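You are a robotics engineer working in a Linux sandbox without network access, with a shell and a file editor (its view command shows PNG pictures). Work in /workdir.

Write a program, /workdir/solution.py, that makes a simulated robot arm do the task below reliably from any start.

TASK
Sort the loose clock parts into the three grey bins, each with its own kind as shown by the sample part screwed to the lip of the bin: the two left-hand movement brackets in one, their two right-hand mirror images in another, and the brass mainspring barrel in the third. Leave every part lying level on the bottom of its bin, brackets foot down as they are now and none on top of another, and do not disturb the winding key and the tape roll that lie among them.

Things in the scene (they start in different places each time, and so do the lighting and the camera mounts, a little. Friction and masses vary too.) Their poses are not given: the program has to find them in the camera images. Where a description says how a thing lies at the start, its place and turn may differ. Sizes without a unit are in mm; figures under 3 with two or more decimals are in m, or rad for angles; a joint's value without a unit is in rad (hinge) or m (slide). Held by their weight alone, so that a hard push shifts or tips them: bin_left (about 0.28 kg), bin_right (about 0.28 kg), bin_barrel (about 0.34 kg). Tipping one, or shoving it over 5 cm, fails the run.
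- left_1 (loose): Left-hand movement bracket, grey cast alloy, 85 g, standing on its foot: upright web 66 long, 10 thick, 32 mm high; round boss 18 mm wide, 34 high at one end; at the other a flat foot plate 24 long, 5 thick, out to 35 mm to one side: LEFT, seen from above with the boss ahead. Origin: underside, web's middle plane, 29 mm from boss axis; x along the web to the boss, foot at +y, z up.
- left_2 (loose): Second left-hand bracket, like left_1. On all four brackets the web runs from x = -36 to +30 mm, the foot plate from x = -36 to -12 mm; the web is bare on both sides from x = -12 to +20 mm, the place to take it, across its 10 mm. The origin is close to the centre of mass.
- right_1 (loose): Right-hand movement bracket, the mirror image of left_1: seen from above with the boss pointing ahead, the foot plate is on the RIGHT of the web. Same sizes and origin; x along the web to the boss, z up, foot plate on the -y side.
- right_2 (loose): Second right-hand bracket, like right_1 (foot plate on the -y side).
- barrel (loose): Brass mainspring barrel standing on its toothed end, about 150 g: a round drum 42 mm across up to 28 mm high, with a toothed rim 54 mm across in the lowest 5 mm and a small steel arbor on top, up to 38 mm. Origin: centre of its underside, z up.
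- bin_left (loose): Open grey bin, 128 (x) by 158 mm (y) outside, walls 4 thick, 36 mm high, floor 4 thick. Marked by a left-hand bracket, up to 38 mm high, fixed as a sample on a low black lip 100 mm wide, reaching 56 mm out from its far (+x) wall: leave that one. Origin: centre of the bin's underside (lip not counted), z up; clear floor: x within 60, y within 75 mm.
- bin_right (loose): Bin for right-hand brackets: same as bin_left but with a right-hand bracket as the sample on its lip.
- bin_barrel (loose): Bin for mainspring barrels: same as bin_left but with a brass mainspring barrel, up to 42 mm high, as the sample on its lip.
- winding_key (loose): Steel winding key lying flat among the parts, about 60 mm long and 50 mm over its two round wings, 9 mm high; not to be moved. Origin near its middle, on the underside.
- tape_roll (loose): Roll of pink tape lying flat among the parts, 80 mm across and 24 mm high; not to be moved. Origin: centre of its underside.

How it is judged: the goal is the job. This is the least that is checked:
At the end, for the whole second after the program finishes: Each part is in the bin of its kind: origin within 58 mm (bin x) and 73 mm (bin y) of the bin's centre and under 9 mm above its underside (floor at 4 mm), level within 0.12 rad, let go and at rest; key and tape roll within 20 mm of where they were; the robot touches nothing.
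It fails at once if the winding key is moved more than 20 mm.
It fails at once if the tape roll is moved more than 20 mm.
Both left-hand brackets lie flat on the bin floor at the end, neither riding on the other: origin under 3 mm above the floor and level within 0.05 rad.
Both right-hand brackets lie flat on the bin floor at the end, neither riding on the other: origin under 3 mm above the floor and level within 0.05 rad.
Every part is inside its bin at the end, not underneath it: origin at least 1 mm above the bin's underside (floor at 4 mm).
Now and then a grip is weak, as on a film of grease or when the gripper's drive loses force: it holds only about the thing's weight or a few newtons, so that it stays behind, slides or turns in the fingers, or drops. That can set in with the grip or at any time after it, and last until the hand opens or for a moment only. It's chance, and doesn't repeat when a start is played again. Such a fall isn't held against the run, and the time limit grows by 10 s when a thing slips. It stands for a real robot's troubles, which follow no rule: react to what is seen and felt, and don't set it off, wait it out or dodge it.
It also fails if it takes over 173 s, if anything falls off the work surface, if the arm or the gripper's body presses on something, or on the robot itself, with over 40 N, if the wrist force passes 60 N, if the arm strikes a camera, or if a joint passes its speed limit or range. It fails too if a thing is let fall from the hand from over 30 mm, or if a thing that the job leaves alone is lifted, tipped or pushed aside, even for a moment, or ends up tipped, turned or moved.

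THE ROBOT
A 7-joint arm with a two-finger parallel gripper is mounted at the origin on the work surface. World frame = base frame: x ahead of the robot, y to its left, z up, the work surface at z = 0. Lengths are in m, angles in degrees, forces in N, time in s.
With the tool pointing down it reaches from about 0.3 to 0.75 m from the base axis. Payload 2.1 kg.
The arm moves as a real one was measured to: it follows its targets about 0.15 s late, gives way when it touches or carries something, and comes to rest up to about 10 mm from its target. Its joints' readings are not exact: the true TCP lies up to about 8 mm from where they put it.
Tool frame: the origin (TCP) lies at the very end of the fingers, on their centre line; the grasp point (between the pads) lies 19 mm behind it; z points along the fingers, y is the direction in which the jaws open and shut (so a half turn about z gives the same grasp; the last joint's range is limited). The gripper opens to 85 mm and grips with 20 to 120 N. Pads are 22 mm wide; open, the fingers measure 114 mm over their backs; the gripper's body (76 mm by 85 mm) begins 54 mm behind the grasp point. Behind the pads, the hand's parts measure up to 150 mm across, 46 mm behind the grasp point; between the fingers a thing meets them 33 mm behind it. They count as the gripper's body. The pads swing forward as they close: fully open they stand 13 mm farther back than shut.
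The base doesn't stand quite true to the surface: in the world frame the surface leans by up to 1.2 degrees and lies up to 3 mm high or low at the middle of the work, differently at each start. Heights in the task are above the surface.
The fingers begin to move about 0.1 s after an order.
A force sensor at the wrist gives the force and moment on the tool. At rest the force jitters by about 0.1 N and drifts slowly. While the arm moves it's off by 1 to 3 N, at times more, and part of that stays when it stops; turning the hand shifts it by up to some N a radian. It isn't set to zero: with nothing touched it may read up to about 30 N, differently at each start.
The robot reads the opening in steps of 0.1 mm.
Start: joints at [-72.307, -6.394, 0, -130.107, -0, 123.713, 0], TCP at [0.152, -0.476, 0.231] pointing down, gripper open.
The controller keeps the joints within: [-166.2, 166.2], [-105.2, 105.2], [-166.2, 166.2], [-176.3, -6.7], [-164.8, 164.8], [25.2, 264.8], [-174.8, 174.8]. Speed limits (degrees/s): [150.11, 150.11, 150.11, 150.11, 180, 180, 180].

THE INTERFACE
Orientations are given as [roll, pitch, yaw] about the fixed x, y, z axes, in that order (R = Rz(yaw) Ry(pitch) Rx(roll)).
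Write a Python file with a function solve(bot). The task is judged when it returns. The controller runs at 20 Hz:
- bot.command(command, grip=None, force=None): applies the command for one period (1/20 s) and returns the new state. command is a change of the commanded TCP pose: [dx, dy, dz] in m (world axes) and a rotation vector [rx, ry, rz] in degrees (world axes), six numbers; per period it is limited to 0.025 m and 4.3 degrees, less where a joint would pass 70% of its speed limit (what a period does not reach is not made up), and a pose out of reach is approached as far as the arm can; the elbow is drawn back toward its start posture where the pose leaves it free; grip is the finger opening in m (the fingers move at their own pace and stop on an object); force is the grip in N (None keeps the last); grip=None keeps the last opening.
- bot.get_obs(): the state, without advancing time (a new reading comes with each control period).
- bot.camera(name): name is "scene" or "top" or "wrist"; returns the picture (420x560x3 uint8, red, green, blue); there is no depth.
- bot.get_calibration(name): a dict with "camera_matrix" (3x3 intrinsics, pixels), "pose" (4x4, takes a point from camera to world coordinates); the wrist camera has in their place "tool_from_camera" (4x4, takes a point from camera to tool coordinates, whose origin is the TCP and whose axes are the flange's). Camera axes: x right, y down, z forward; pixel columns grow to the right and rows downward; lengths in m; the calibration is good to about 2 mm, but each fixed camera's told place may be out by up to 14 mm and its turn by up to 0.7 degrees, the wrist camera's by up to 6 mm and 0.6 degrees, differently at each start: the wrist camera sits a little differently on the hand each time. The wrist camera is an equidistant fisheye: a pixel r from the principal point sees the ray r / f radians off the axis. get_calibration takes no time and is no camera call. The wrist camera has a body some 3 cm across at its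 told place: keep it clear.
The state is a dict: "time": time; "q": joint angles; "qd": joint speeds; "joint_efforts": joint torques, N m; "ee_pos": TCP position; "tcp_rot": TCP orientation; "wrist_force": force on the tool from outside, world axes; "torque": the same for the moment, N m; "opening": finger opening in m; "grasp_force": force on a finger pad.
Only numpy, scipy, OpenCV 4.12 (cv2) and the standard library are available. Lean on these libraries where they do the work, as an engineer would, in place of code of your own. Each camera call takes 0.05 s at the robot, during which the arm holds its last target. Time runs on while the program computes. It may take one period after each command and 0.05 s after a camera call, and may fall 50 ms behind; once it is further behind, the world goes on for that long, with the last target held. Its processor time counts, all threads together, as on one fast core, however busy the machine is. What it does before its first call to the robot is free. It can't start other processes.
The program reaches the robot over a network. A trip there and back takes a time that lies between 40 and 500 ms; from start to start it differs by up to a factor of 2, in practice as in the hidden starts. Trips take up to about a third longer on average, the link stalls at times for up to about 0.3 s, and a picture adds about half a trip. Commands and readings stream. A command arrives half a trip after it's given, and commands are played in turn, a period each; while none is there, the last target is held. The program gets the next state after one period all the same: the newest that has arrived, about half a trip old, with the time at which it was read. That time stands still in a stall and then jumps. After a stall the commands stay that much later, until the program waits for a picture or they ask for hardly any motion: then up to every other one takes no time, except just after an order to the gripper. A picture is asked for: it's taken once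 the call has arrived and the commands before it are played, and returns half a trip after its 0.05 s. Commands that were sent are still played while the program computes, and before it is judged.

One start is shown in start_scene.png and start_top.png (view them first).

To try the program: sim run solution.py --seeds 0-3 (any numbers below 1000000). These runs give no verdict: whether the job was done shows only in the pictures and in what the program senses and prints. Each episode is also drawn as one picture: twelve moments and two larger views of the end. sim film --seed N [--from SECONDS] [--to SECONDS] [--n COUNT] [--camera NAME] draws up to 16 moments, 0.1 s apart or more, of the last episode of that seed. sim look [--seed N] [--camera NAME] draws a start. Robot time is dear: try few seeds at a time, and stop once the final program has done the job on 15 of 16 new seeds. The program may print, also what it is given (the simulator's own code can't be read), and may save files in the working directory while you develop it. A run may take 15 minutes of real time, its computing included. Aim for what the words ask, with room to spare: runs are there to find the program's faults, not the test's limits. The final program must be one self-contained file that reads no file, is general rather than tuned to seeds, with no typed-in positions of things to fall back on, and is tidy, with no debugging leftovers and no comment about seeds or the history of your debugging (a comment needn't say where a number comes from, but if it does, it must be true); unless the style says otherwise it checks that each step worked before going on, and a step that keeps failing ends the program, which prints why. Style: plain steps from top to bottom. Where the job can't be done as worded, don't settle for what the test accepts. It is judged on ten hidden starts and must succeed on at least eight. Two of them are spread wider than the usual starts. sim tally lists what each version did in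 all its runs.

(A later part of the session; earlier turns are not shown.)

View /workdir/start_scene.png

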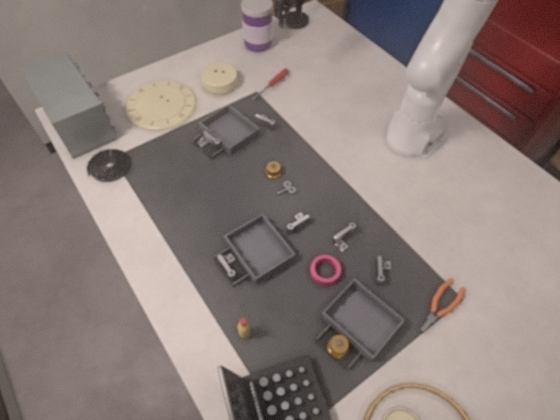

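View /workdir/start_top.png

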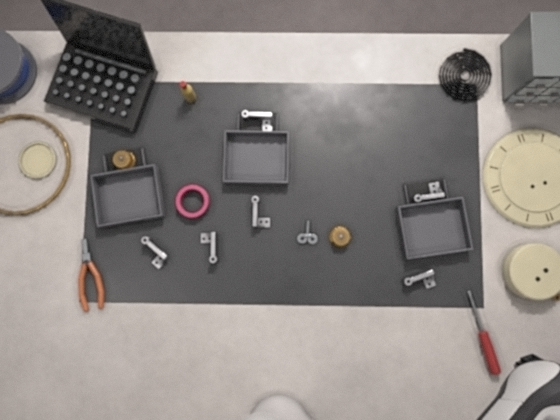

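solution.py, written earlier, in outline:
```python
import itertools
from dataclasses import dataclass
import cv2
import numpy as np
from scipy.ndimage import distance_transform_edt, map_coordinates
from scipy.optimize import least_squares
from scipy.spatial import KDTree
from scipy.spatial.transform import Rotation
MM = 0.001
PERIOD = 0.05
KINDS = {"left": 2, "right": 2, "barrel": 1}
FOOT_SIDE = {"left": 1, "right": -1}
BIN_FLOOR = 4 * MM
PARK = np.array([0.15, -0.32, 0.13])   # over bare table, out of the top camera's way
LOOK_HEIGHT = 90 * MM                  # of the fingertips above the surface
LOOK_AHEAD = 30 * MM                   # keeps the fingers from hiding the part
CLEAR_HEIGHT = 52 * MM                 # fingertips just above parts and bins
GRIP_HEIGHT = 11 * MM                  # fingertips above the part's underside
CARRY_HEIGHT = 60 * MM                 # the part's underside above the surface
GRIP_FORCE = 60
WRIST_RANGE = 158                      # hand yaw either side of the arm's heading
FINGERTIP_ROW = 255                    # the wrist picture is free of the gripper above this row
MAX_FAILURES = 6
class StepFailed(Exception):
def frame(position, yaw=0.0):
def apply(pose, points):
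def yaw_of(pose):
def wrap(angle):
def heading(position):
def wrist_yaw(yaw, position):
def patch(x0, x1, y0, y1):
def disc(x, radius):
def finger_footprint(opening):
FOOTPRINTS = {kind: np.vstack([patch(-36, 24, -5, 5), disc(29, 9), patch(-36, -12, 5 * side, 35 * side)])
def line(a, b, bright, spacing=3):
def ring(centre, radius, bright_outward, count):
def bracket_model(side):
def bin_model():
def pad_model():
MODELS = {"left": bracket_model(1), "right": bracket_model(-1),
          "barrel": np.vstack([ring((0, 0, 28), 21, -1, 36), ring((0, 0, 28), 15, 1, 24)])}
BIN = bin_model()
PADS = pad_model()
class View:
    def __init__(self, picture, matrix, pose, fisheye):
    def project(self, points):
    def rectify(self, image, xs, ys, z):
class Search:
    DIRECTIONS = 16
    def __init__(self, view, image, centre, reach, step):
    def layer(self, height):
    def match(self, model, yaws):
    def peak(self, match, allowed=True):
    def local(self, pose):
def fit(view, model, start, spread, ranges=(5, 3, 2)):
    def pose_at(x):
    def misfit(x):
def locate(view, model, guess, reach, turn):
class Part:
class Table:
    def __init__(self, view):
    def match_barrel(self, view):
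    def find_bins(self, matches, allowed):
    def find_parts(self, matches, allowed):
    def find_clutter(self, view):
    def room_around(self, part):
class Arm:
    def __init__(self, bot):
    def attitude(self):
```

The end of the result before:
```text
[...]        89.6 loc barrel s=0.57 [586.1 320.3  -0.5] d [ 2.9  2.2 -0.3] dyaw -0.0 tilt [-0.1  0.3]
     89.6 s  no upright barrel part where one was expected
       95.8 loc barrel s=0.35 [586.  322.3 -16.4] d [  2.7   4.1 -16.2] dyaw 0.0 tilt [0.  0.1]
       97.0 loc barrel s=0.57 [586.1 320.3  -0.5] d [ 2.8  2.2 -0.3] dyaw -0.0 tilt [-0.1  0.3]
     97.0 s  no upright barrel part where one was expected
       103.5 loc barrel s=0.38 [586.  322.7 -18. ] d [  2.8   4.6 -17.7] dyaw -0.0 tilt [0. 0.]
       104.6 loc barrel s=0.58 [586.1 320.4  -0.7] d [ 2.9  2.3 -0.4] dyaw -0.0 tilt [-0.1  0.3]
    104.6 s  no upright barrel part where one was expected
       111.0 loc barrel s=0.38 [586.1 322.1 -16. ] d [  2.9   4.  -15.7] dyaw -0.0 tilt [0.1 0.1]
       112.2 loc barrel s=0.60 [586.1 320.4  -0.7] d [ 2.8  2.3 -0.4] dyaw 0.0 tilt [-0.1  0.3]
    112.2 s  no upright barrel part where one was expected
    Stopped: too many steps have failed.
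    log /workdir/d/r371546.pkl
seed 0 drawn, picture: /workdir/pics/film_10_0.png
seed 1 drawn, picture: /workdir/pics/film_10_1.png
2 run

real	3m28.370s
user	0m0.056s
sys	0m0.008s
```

```bash
cd /workdir; cat > show.py <<'E'
import sys,pickle
from solution import *
def draw(im,v,model,pose,k,col=(0,0,255)):
    for u in v.project(apply(pose,model[:,:3])): cv2.circle(im,tuple(np.rint((u+.5)*k-.5).astype(int)),1,col,-1)
def tile(out,n=4):
    while len(out)%n: out.append(out[0]*0)
    cv2.imwrite('m.png',np.vstack([np.hstack(out[i:i+n]) for i in range(0,len(out),n)]))
def crop(f,p=None,size=450):
    k,im,K,T,g,p0,s,t=f; v=View(im,K,T,True); p=p0 if p is None else p
    b=cv2.resize(im[...,::-1],None,fx=3,fy=3,interpolation=cv2.INTER_CUBIC); draw(b,v,MODELS.get(k,BIN),p,3)
    u=v.project(p[:3,3]+[0,0,.025])*3
    o=cv2.resize(cv2.getRectSubPix(b,(1100,1100) if k=='bin' else (400,400),tuple(u)),(size,size),interpolation=cv2.INTER_AREA)
    cv2.putText(o,'%s %.1f %.2f'%(k,t,s),(5,20),0,.6,(0,255,0),2); return o
E
python3 -c "
from show import *
F=[f for n in ('379701','371546') for f in pickle.load(open('d/r%s.pkl'%n,'rb'))['fits']]
tile([crop(f) for f in F if f[0]=='barrel'][:8]+[crop(f) for f in F if f[0]!='barrel' and f[6]<.81])
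np.set_printoptions(precision=1,suppress=True,linewidth=200)
for o,c,k in pickle.load(open('d/r379701.pkl','rb'))['states']:
  if 7.<o['time']<10.2 or 29.3<o['time']<32.5: print(round(o['time'],2),o['ee_pos']*1e3,o['tcp_rot'],c*[1e3,1e3,1e3,1,1,1],o['wrist_force'],round(o['opening']*1e3,1),round(o['grasp_force'],1))
"
```

View /workdir/m.png

View /workdir/pics/film_10_0.png

```text
7.01 [ 386.9 -394.6   52.3] [179.4   0.6 -72.2] [ 0.3 -0.1  0.1 -0.1 -0.1 -0.1] [  3.6   7.4 -12.1] 30.1 0.0
7.06 [ 387.3 -394.9   52.4] [179.4   0.5 -72.3] [ 0.2 -0.1 -0.5 -0.  -0.1 -0.1] [  3.6   7.4 -12.2] 30.1 0.0
7.11 [ 387.7 -395.2   52.6] [179.5   0.5 -72.4] [ 0.2 -0.1 -1.  -0.  -0.1 -0.1] [  3.6   7.6 -12.2] 30.1 0.0
7.16 [ 388.2 -395.5   52.7] [179.5   0.4 -72.5] [ 0.2 -0.  -1.5 -0.  -0.1 -0.1] [  3.8   7.8 -11.9] 30.1 0.0
7.21 [ 388.6 -395.8   52.9] [179.6   0.3 -72.6] [ 0.1  0.  -2.  -0.  -0.1 -0.1] [  3.6   7.5 -12.3] 30.1 0.0
7.26 [ 389. -396.   53.] [179.6   0.2 -72.7] [ 0.1  0.  -2.5 -0.  -0.  -0.1] [  3.7   7.6 -12.4] 30.1 0.0
7.31 [ 389.2 -396.1   53. ] [179.7   0.2 -72.8] [ 0.   0.1 -3.  -0.  -0.  -0. ] [  4.    7.4 -12.3] 30.1 0.0
7.36 [ 389.3 -396.1   52.7] [179.7   0.1 -72.9] [ 0.   0.1 -3.  -0.  -0.  -0. ] [  4.    7.2 -12.1] 30.1 0.0
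7.41 [ 389.2 -395.8   52.1] [179.8   0.1 -73. ] [ 0.   0.1 -3.  -0.  -0.  -0. ] [  3.7   7.5 -11.9] 30.1 0.0
7.46 [ 388.9 -395.3   51. ] [179.8   0.  -73. ] [ 0.  0. -3.  0. -0. -0.] [  3.7   7.7 -11.9] 30.1 0.0
7.51 [ 388.5 -394.9   49.3] [179.9   0.  -73.1] [ 0. -0. -3.  0. -0. -0.] [  3.7   7.6 -11.9] 30.1 0.0
7.56 [ 388.2 -394.4   46.9] [179.9  -0.  -73.2] [ 0.1 -0.1 -3.   0.  -0.  -0. ] [  4.    7.7 -12. ] 30.1 0.0
7.61 [ 388.  -394.    43.9] [179.9  -0.  -73.2] [ 0.1 -0.1 -3.   0.  -0.  -0. ] [  3.7   7.4 -12.3] 30.1 0.0
7.66 [ 387.8 -393.7   40.6] [180.   -0.  -73.2] [ 0.1 -0.1 -2.7  0.  -0.   0. ] [  3.5   7.3 -12.2] 30.1 0.0
7.71 [ 387.8 -393.5   37.1] [-180.     0.   -73.3] [ 0.2 -0.2 -2.5  0.  -0.   0. ] [  3.6   7.9 -12.3] 30.1 0.0
7.76 [ 387.7 -393.5   33.6] [-180.     0.   -73.3] [ 0.2 -0.2 -2.2 -0.   0.   0. ] [  3.6   7.6 -11.9] 30.1 0.0
7.81 [ 387.7 -393.4   30.2] [-179.9    0.   -73.3] [ 0.2 -0.2 -1.9 -0.   0.   0. ] [  4.1   7.7 -12.5] 30.1 0.0
7.86 [ 387.7 -393.3   27. ] [-179.9   -0.   -73.3] [ 0.2 -0.2 -1.6 -0.   0.   0. ] [  4.2   7.4 -11.9] 30.1 0.0
7.91 [ 387.6 -393.3   24.1] [-179.9   -0.   -73.4] [ 0.2 -0.2 -1.3 -0.   0.   0. ] [  3.7   8.  -11.9] 30.1 0.0
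7.96 [ 387.6 -393.2   21.4] [-179.9   -0.   -73.4] [ 0.2 -0.2 -1.1 -0.   0.   0. ] [  3.7   7.5 -12.4] 30.1 0.0
8.01 [ 387.6 -393.2   19.2] [-179.8   -0.1  -73.4] [ 0.2 -0.2 -0.8 -0.   0.   0. ] [  3.6   7.1 -12.5] 30.1 0.0
8.06 [ 387.6 -393.2   17.3] [-179.8   -0.1  -73.4] [ 0.2 -0.2 -0.6  0.   0.   0. ] [  3.9   7.6 -12.6] 30.1 0.0
8.11 [ 387.7 -393.2   15.8] [-179.8   -0.1  -73.4] [ 0.2 -0.2 -0.6  0.   0.   0. ] [  3.8   7.4 -12.2] 30.1 0.0
8.16 [ 387.8 -393.3   14.7] [-179.8   -0.1  -73.4] [ 0.2 -0.2 -0.6  0.   0.   0. ] [  3.5   7.4 -12.4] 30.1 0.0
8.21 [ 388.  -393.5   13.8] [-179.8   -0.2  -73.4] [ 0.2 -0.2 -0.6  0.   0.   0. ] [  3.4   7.6 -12.1] 30.1 0.0
8.26 [ 388.2 -393.8   13.2] [-179.8   -0.2  -73.4] [ 0.1 -0.2 -0.6  0.   0.   0. ] [  4.    7.2 -12.3] 30.1 0.0
8.31 [ 388.4 -394.1   12.8] [-179.8   -0.2  -73.4] [0.  0.  4.5 0.  0.  0. ] [  3.7   7.3 -12.2] 30.1 0.0
8.36 [ 388.7 -394.4   12.4] [-179.8   -0.2  -73.4] [0. 0. 0. 0. 0. 0.] [  3.7   7.  -12. ] 30.1 0.0
8.41 [ 388.9 -394.6   12. ] [-179.8   -0.2  -73.4] [0. 0. 0. 0. 0. 0.] [  3.7   7.3 -12. ] 30.1 0.0
8.46 [ 389.1 -394.9   11.6] [-179.8   -0.2  -73.4] [0. 0. 0. 0. 0. 0.] [  3.6   7.5 -12.3] 30.1 0.0
8.51 [ 389.5 -395.3   11.7] [-179.8   -0.2  -73.4] [0. 0. 0. 0. 0. 0.] [  3.6   7.9 -12.7] 30.1 0.0
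8.56 [ 390.1 -395.9   12.3] [-179.8   -0.3  -73.4] [0. 0. 0. 0. 0. 0.] [  3.9   7.1 -12.4] 30.1 0.0
8.61 [ 390.8 -396.6   12.9] [-179.7   -0.4  -73.4] [0. 0. 0. 0. 0. 0.] [  3.9   6.9 -12.6] 30.1 0.0
8.66 [ 391.2 -397.    13.2] [-179.7   -0.4  -73.4] [0. 0. 0. 0. 0. 0.] [  3.9   6.9 -12.5] 30.1 0.0
8.71 [ 391.3 -397.1   13.3] [-179.7   -0.4  -73.4] [0. 0. 0. 0. 0. 0.] [  3.8   7.2 -12.2] 30.1 0.0
8.76 [ 391.3 -397.    13.3] [-179.7   -0.4  -73.4] [0. 0. 0. 0. 0. 0.] [  3.8   7.5 -12.4] 30.1 0.0
8.81 [ 391.3 -397.1   13.3] [-179.7   -0.5  -73.4] [0. 0. 0. 0. 0. 0.] [  3.8   7.4 -12.4] 25.3 0.0
8.86 [ 391.3 -397.1   13.3] [-179.7   -0.4  -73.5] [0. 0. 0. 0. 0. 0.] [  3.7   7.4 -12.5] 18.0 0.0
8.91 [ 391.3 -397.1   13.3] [-179.7   -0.5  -73.5] [0. 0. 0. 0. 0. 0.] [  4.1   7.4 -12. ] 10.5 0.1
8.96 [ 391.9 -397.4   13.8] [-179.7   -0.5  -73.5] [0. 0. 0. 0. 0. 0.] [  4.1   6.8 -13. ] 8.6 61.2
9.01 [ 391.9 -397.4   13.8] [-179.7   -0.5  -73.5] [0. 0. 0. 0. 0. 0.] [  3.7   7.4 -13.1] 8.6 61.2
9.06 [ 391.9 -397.4   13.7] [-179.7   -0.5  -73.5] [0. 0. 0. 0. 0. 0.] [  3.6   7.3 -13.2] 8.6 61.2
9.11 [ 391.8 -397.4   13.7] [-179.7   -0.5  -73.5] [0. 0. 0. 0. 0. 0.] [  3.5   7.3 -13.2] 8.6 61.2
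9.17 [ 391.8 -397.5   13.7] [-179.7   -0.5  -73.5] [-0.   0.   0.9  0.   0.   0. ] [  3.7   7.3 -13.2] 8.6 61.2
9.21 [ 391.8 -397.5   13.7] [-179.7   -0.5  -73.5] [-0.1  0.1  2.6  0.   0.   0. ] [  3.5   7.2 -13.2] 8.6 61.2
9.26 [ 391.8 -397.5   13.7] [-179.7   -0.5  -73.5] [-0.1  0.1  4.1  0.   0.   0. ] [  3.6   7.3 -13.1] 8.6 61.2
9.31 [ 391.7 -397.5   13.7] [-179.7   -0.5  -73.6] [-0.2  0.1  5.4  0.   0.   0. ] [  3.7   7.2 -13.2] 8.6 61.2
9.36 [ 391.7 -397.5   13.7] [-179.7   -0.5  -73.6] [-0.2  0.1  6.4  0.   0.   0. ] [  3.7   7.4 -13.1] 8.6 61.2
9.41 [ 391.8 -397.5   13.7] [-179.7   -0.5  -73.6] [-0.2  0.2  7.   0.   0.   0. ] [  3.5   7.5 -13.2] 8.6 61.2
9.45 [ 392.2 -397.8   14. ] [-179.7   -0.6  -73.6] [-0.2  0.2  7.2  0.   0.   0. ] [  3.4   7.7 -13.3] 8.6 61.2
9.45 [ 392.2 -397.8   14. ] [-179.7   -0.6  -73.6] [-0.2  0.2  7.   0.   0.   0. ] [  3.4   7.7 -13.3] 8.6 61.2
9.56 [ 394.8 -400.5   17.7] [-179.5   -1.   -73.6] [-0.2  0.1  6.4  0.   0.   0. ] [  4.    7.4 -14.5] 8.6 61.2
9.61 [ 396.6 -402.4   21.9] [-179.3   -1.3  -73.6] [-0.2  0.1  5.4  0.   0.   0. ] [  5.    6.8 -12.8] 8.6 61.3
9.66 [ 397.7 -403.8   26.8] [-179.2   -1.6  -73.6] [-0.1  0.1  4.1  0.   0.   0. ] [  4.5   6.5 -12.9] 8.6 61.3
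9.71 [ 398.2 -404.5   31.9] [-179.1   -1.7  -73.6] [-0.1  0.1  2.6  0.   0.   0. ] [  3.6   7.2 -14. ] 8.6 61.3
9.76 [ 398.4 -404.9   37.4] [-179.2   -1.8  -73.6] [-0.   0.   0.9  0.   0.   0. ] [  4.2   7.3 -13.6] 8.6 61.3
9.81 [ 398.5 -405.1   43.6] [-179.2   -1.8  -73.6] [ 0.5  0.6  0.  -0.   0.   0.1] [  3.7   7.2 -13.8] 8.6 61.3
9.86 [ 398.5 -405.2   50.2] [-179.2   -1.8  -73.6] [ 1.5  1.9  0.  -0.   0.   0.4] [  3.4   7.  -13.3] 8.6 61.3
9.91 [ 398.3 -405.2   56.8] [-179.3   -1.8  -73.6] [ 2.5  3.2  0.  -0.   0.   0.6] [  3.6   7.8 -13.4] 8.6 61.3
9.96 [ 398.1 -405.1   62.7] [-179.3   -1.8  -73.6] [ 3.4  4.4  0.  -0.   0.   0.8] [  3.3   7.4 -13. ] 8.6 61.3
10.01 [ 397.9 -404.8   67.4] [-179.4   -1.7  -73.7] [ 4.3  5.6  0.1 -0.   0.   1. ] [  3.4   7.8 -12.8] 8.6 61.3
10.06 [ 397.6 -404.3   70.2] [-179.4   -1.7  -73.6] [ 5.2  6.8  0.1 -0.   0.   1.2] [  3.8   7.7 -12.1] 8.6 61.3
10.11 [ 397.6 -403.5   71.3] [-179.5   -1.6  -73.6] [ 6.1  7.9  0.1 -0.   0.   1.5] [  3.6   6.8 -12.3] 8.6 61.3
10.16 [ 398.2 -401.9   70.9] [-179.5   -1.5  -73.4] [ 6.9  8.9  0.1 -0.   0.   1.6] [  3.4   6.7 -13.6] 8.6 61.3
29.35 [641.8 -98.   74.8] [-179.8   -1.   -11.3] [-0.2 -0.4 -0.  -0.   0.   0. ] [  1.6   6.5 -13.2] 8.9 60.6
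29.4 [641.9 -98.   74.8] [-179.7   -1.   -11.3] [-0.3 -0.6 -0.  -0.   0.   0.1] [  1.5   6.4 -13.4] 8.9 60.6
29.44 [641.9 -98.   74.8] [-179.7   -1.   -11.3] [-0.3 -0.6 -0.  -0.   0.   0.1] [  1.5   6.5 -13.5] 8.9 60.6
29.49 [641.9 -97.8  74.7] [-179.7   -1.   -11.3] [-0.2 -0.4 -0.  -0.   0.   0. ] [  1.6   6.7 -13.4] 8.9 60.6
29.54 [641.9 -97.8  74.7] [-179.7   -1.   -11.3] [-0.1 -0.2 -0.  -0.   0.   0. ] [  1.5   6.8 -13.5] 8.9 60.6
29.59 [641.9 -97.9  74.6] [-179.6   -1.   -11.3] [0. 0. 0. 0. 0. 0.] [  1.4   6.9 -13.4] 8.9 60.6
29.64 [641.8 -98.3  74.6] [-179.6   -1.   -11.3] [0. 0. 0. 0. 0. 0.] [  1.6   6.8 -13.7] 8.9 60.6
29.69 [641.6 -98.9  74.5] [-179.6   -1.   -11.3] [0. 0. 0. 0. 0. 0.] [  1.6   6.6 -13.7] 8.9 60.6
29.74 [641.5 -99.6  74.4] [-179.6   -1.   -11.3] [0. 0. 0. 0. 0. 0.] [  1.8   6.7 -13.5] 8.9 60.6
29.79 [ 641.3 -100.2   74.3] [-179.6   -1.   -11.3] [0. 0. 0. 0. 0. 0.] [  1.5   6.8 -13.5] 8.9 60.6
29.84 [ 641.3 -100.4   74.2] [-179.6   -0.9  -11.3] [0. 0. 0. 0. 0. 0.] [  1.6   6.6 -13.5] 8.9 60.6
29.89 [ 641.2 -100.3   74.2] [-179.6   -0.9  -11.3] [-0.1 -0.1 -0.5 -0.   0.1 -0. ] [  1.7   6.7 -13.5] 8.9 60.6
29.94 [ 641.2 -100.1   74. ] [-179.6   -0.9  -11.2] [-0.1 -0.1 -1.  -0.   0.1 -0. ] [  1.7   6.9 -13.5] 8.9 60.6
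29.99 [ 641.2 -100.    74. ] [-179.6   -0.9  -11.2] [-0.  -0.1 -1.5 -0.   0.1 -0.1] [  1.7   6.9 -13.5] 8.9 60.6
30.04 [641.2 -99.8  73.9] [-179.6   -0.9  -11.2] [-0.  -0.1 -2.  -0.   0.1 -0.1] [  1.6   6.6 -13.4] 8.9 60.6
30.09 [641.1 -99.7  73.8] [-179.6   -0.9  -11.2] [-0.  -0.1 -2.5 -0.   0.1 -0.1] [  1.7   6.6 -13.4] 8.9 60.6
30.14 [641.1 -99.6  73.7] [-179.6   -0.9  -11.2] [-0.  -0.1 -3.  -0.   0.1 -0.1] [  1.6   6.7 -13.1] 8.9 60.6
30.15 [641.1 -99.6  73.7] [-179.6   -0.9  -11.2] [-0.  -0.1 -3.  -0.   0.1 -0.1] [  1.6   6.6 -13.1] 8.9 60.6
30.15 [641.1 -99.6  73.7] [-179.6   -0.9  -11.2] [-0.  -0.1 -3.  -0.   0.1 -0.1] [  1.6   6.6 -13.1] 8.9 60.6
30.15 [641.1 -99.6  73.7] [-179.6   -0.9  -11.2] [-0.  -0.1 -3.  -0.   0.1 -0.1] [  1.6   6.6 -13.1] 8.9 60.6
30.34 [639.2 -99.7  69.4] [-179.7   -0.5  -11.3] [-0.  -0.1 -3.  -0.   0.1 -0.1] [  1.8   6.7 -13.4] 8.9 60.6
30.39 [638.3 -99.7  67.1] [-179.7   -0.3  -11.4] [ 0.1 -0.1 -3.  -0.   0.1 -0. ] [  2.    6.9 -13.8] 8.9 60.6
30.44 [637.8 -99.8  65.1] [-179.8   -0.1  -11.4] [ 0.2 -0.1 -3.  -0.   0.  -0. ] [  1.8   6.3 -13.9] 8.9 60.6
30.49 [637.7 -99.8  63.7] [-179.8   -0.   -11.4] [ 0.3 -0.1 -3.  -0.   0.  -0. ] [  1.7   6.8 -13.4] 8.9 60.6
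30.54 [637.7 -99.9  62.6] [-179.8    0.1  -11.5] [ 0.3 -0.1 -3.  -0.   0.  -0. ] [  1.7   6.5 -12.9] 8.9 60.6
30.59 [637.5 -99.9  61.2] [-179.8    0.2  -11.5] [ 0.3 -0.1 -3.  -0.  -0.  -0. ] [  2.1   6.4 -12.9] 8.9 60.6
30.64 [637.1 -99.9  59.3] [-179.9    0.3  -11.5] [ 0.3 -0.1 -3.  -0.  -0.  -0. ] [  1.3   6.5 -13.1] 8.9 60.6
30.69 [636.4 -99.9  56.7] [-179.9    0.5  -11.6] [ 0.4 -0.1 -3.  -0.  -0.  -0. ] [  1.2   6.9 -12.8] 8.9 60.6
30.74 [ 635.6 -100.    53.7] [-180.     0.7  -11.6] [ 0.4 -0.1 -3.  -0.  -0.  -0. ] [  1.1   7.2 -13. ] 8.9 60.6
30.79 [ 634.9 -100.    50.5] [-180.     1.   -11.7] [ 0.5 -0.1 -3.  -0.  -0.1 -0. ] [  1.3   7.2 -12.9] 8.9 60.6
30.84 [ 634.4 -100.    47.2] [180.    1.2 -11.7] [ 0.6 -0.1 -3.  -0.  -0.1 -0. ] [  1.7   6.8 -13.4] 8.9 60.6
30.89 [ 634.  -100.1   44. ] [179.9   1.4 -11.8] [ 0.6 -0.1 -2.9 -0.  -0.1 -0. ] [  1.3   6.7 -13.3] 8.9 60.6
30.94 [ 633.6 -100.2   40.9] [179.9   1.6 -11.8] [ 0.7 -0.1 -2.6 -0.  -0.1  0. ] [  1.4   6.3 -12.5] 8.9 60.6
30.99 [ 633.6 -100.3   38. ] [179.9   1.8 -11.8] [ 0.7 -0.1 -2.3 -0.  -0.2  0. ] [  1.5   6.9 -12.8] 8.9 60.6
31.04 [ 633.8 -100.4   35.1] [179.8   1.8 -11.9] [ 0.7 -0.1 -2.1 -0.  -0.2  0. ] [  1.6   6.7 -13.4] 8.9 60.6
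31.09 [ 634.1 -100.6   32.3] [179.8   1.8 -11.9] [ 0.7 -0.1 -1.9 -0.  -0.2  0. ] [  1.7   6.5 -13. ] 8.9 60.6
31.14 [ 634.6 -100.7   29.4] [179.8   1.8 -11.9] [ 0.7 -0.  -1.6 -0.  -0.2  0. ] [  1.4   6.7 -12.9] 8.9 60.6
31.19 [ 635.1 -100.9   26.4] [179.8   1.8 -11.9] [ 0.6 -0.  -1.4 -0.  -0.2  0. ] [  1.6   6.8 -13. ] 8.9 60.6
31.24 [ 635.6 -101.1   23.5] [179.7   1.7 -11.9] [ 0.6 -0.  -1.1 -0.  -0.2  0. ] [  1.9   7.1 -13.4] 8.9 60.6
31.28 [ 636.1 -101.2   21.1] [179.7   1.6 -11.9] [ 0.5 -0.  -0.9 -0.  -0.2  0. ] [  1.6   7.4 -13.8] 8.9 60.6
31.34 [ 637.1 -101.4   18.3] [179.7   1.4 -11.9] [ 0.5  0.  -0.7 -0.  -0.2  0. ] [-5.9  8.   8.3] 8.9 64.4
31.39 [ 639.  -101.7   19.1] [179.7   1.1 -11.9] [ 0.   0.  12.6  0.   0.   0. ] [  1.8   6.6 -12. ] 8.9 60.6
31.44 [ 639.8 -101.7   18.4] [179.8   0.9 -11.9] [0. 0. 0. 0. 0. 0.] [-2.2  7.1 -2. ] 8.9 62.3
31.49 [ 640.9 -101.9   18.4] [179.8   0.7 -11.9] [0. 0. 0. 0. 0. 0.] [ 1.   6.6 -9. ] 8.9 61.2
31.54 [ 641.8 -102.    18.1] [179.8   0.5 -11.9] [0. 0. 0. 0. 0. 0.] [-1.1  7.1 -2.4] 8.9 62.0
31.6 [ 642.8 -102.2   18. ] [179.8   0.3 -11.9] [0. 0. 0. 0. 0. 0.] [-0.9  6.8 -3.9] 8.9 61.8
31.64 [ 643.4 -102.3   17.9] [179.8   0.2 -11.9] [0. 0. 0. 0. 0. 0.] [-0.9  7.1 -3.8] 8.9 61.9
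31.69 [ 644.2 -102.4   18. ] [179.8   0.  -11.9] [0. 0. 0. 0. 0. 0.] [-0.1  7.1 -8.2] 8.9 61.5
31.74 [ 644.7 -102.5   18.3] [179.9  -0.  -11.9] [0. 0. 0. 0. 0. 0.] [  1.5   6.8 -13. ] 8.9 60.8
31.8 [ 644.7 -102.4   18.4] [179.9  -0.  -11.9] [0. 0. 0. 0. 0. 0.] [  1.6   6.6 -13.3] 8.9 60.6
31.84 [ 644.7 -102.3   18.3] [179.9  -0.  -11.8] [0. 0. 0. 0. 0. 0.] [  1.7   6.7 -13.3] 8.9 60.6
31.89 [ 644.7 -102.2   18.3] [179.9  -0.  -11.8] [0. 0. 0. 0. 0. 0.] [  1.5   6.8 -13.3] 9.4 34.3
31.94 [ 644.8 -102.2   18.4] [179.9  -0.  -11.8] [0. 0. 0. 0. 0. 0.] [  1.6   6.6 -12.3] 16.0 0.0
31.99 [ 644.9 -102.3   18.5] [179.8  -0.  -11.8] [0. 0. 0. 0. 0. 0.] [  1.7   6.6 -12.2] 21.5 0.0
32.04 [ 645.1 -102.3   18.5] [179.8  -0.1 -11.8] [0. 0. 0. 0. 0. 0.] [  1.7   6.8 -12.2] 21.9 0.0
32.09 [ 645.1 -102.4   18.6] [179.8  -0.1 -11.8] [0. 0. 0. 0. 0. 0.] [  1.6   6.7 -12.3] 21.9 0.0
32.14 [ 645.2 -102.4   18.6] [179.8  -0.1 -11.8] [-0.   0.   0.9  0.   0.   0. ] [  1.6   6.6 -12.2] 21.9 0.0
32.19 [ 645.1 -102.4   18.6] [179.8  -0.1 -11.8] [-0.1  0.   2.7  0.   0.   0. ] [  1.6   6.7 -12.2] 21.9 0.0
32.24 [ 645.1 -102.4   18.6] [179.8  -0.1 -11.8] [-0.2  0.1  4.3  0.   0.   0. ] [  1.6   6.7 -12.3] 21.9 0.0
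32.29 [ 645.1 -102.4   18.5] [179.8  -0.1 -11.8] [-0.3  0.1  5.6  0.   0.   0. ] [  1.6   6.6 -12.3] 21.9 0.0
32.34 [ 645.1 -102.4   18.5] [179.8  -0.1 -11.8] [-0.3  0.1  6.5  0.   0.   0. ] [  1.6   6.6 -12.3] 21.9 0.0
32.39 [ 645.1 -102.4   18.5] [179.8  -0.1 -11.8] [-0.4  0.1  7.   0.   0.   0. ] [  1.6   6.7 -12.2] 21.9 0.0
32.44 [ 645.1 -102.4   18.5] [179.8  -0.1 -11.8] [-0.4  0.1  7.   0.   0.   0. ] [  1.5   6.7 -12.3] 21.9 0.0
32.49 [ 645.3 -102.4   18.7] [179.8  -0.1 -11.8] [-0.3  0.1  6.5  0.   0.   0. ] [  1.5   7.  -12.4] 21.9 0.0
```

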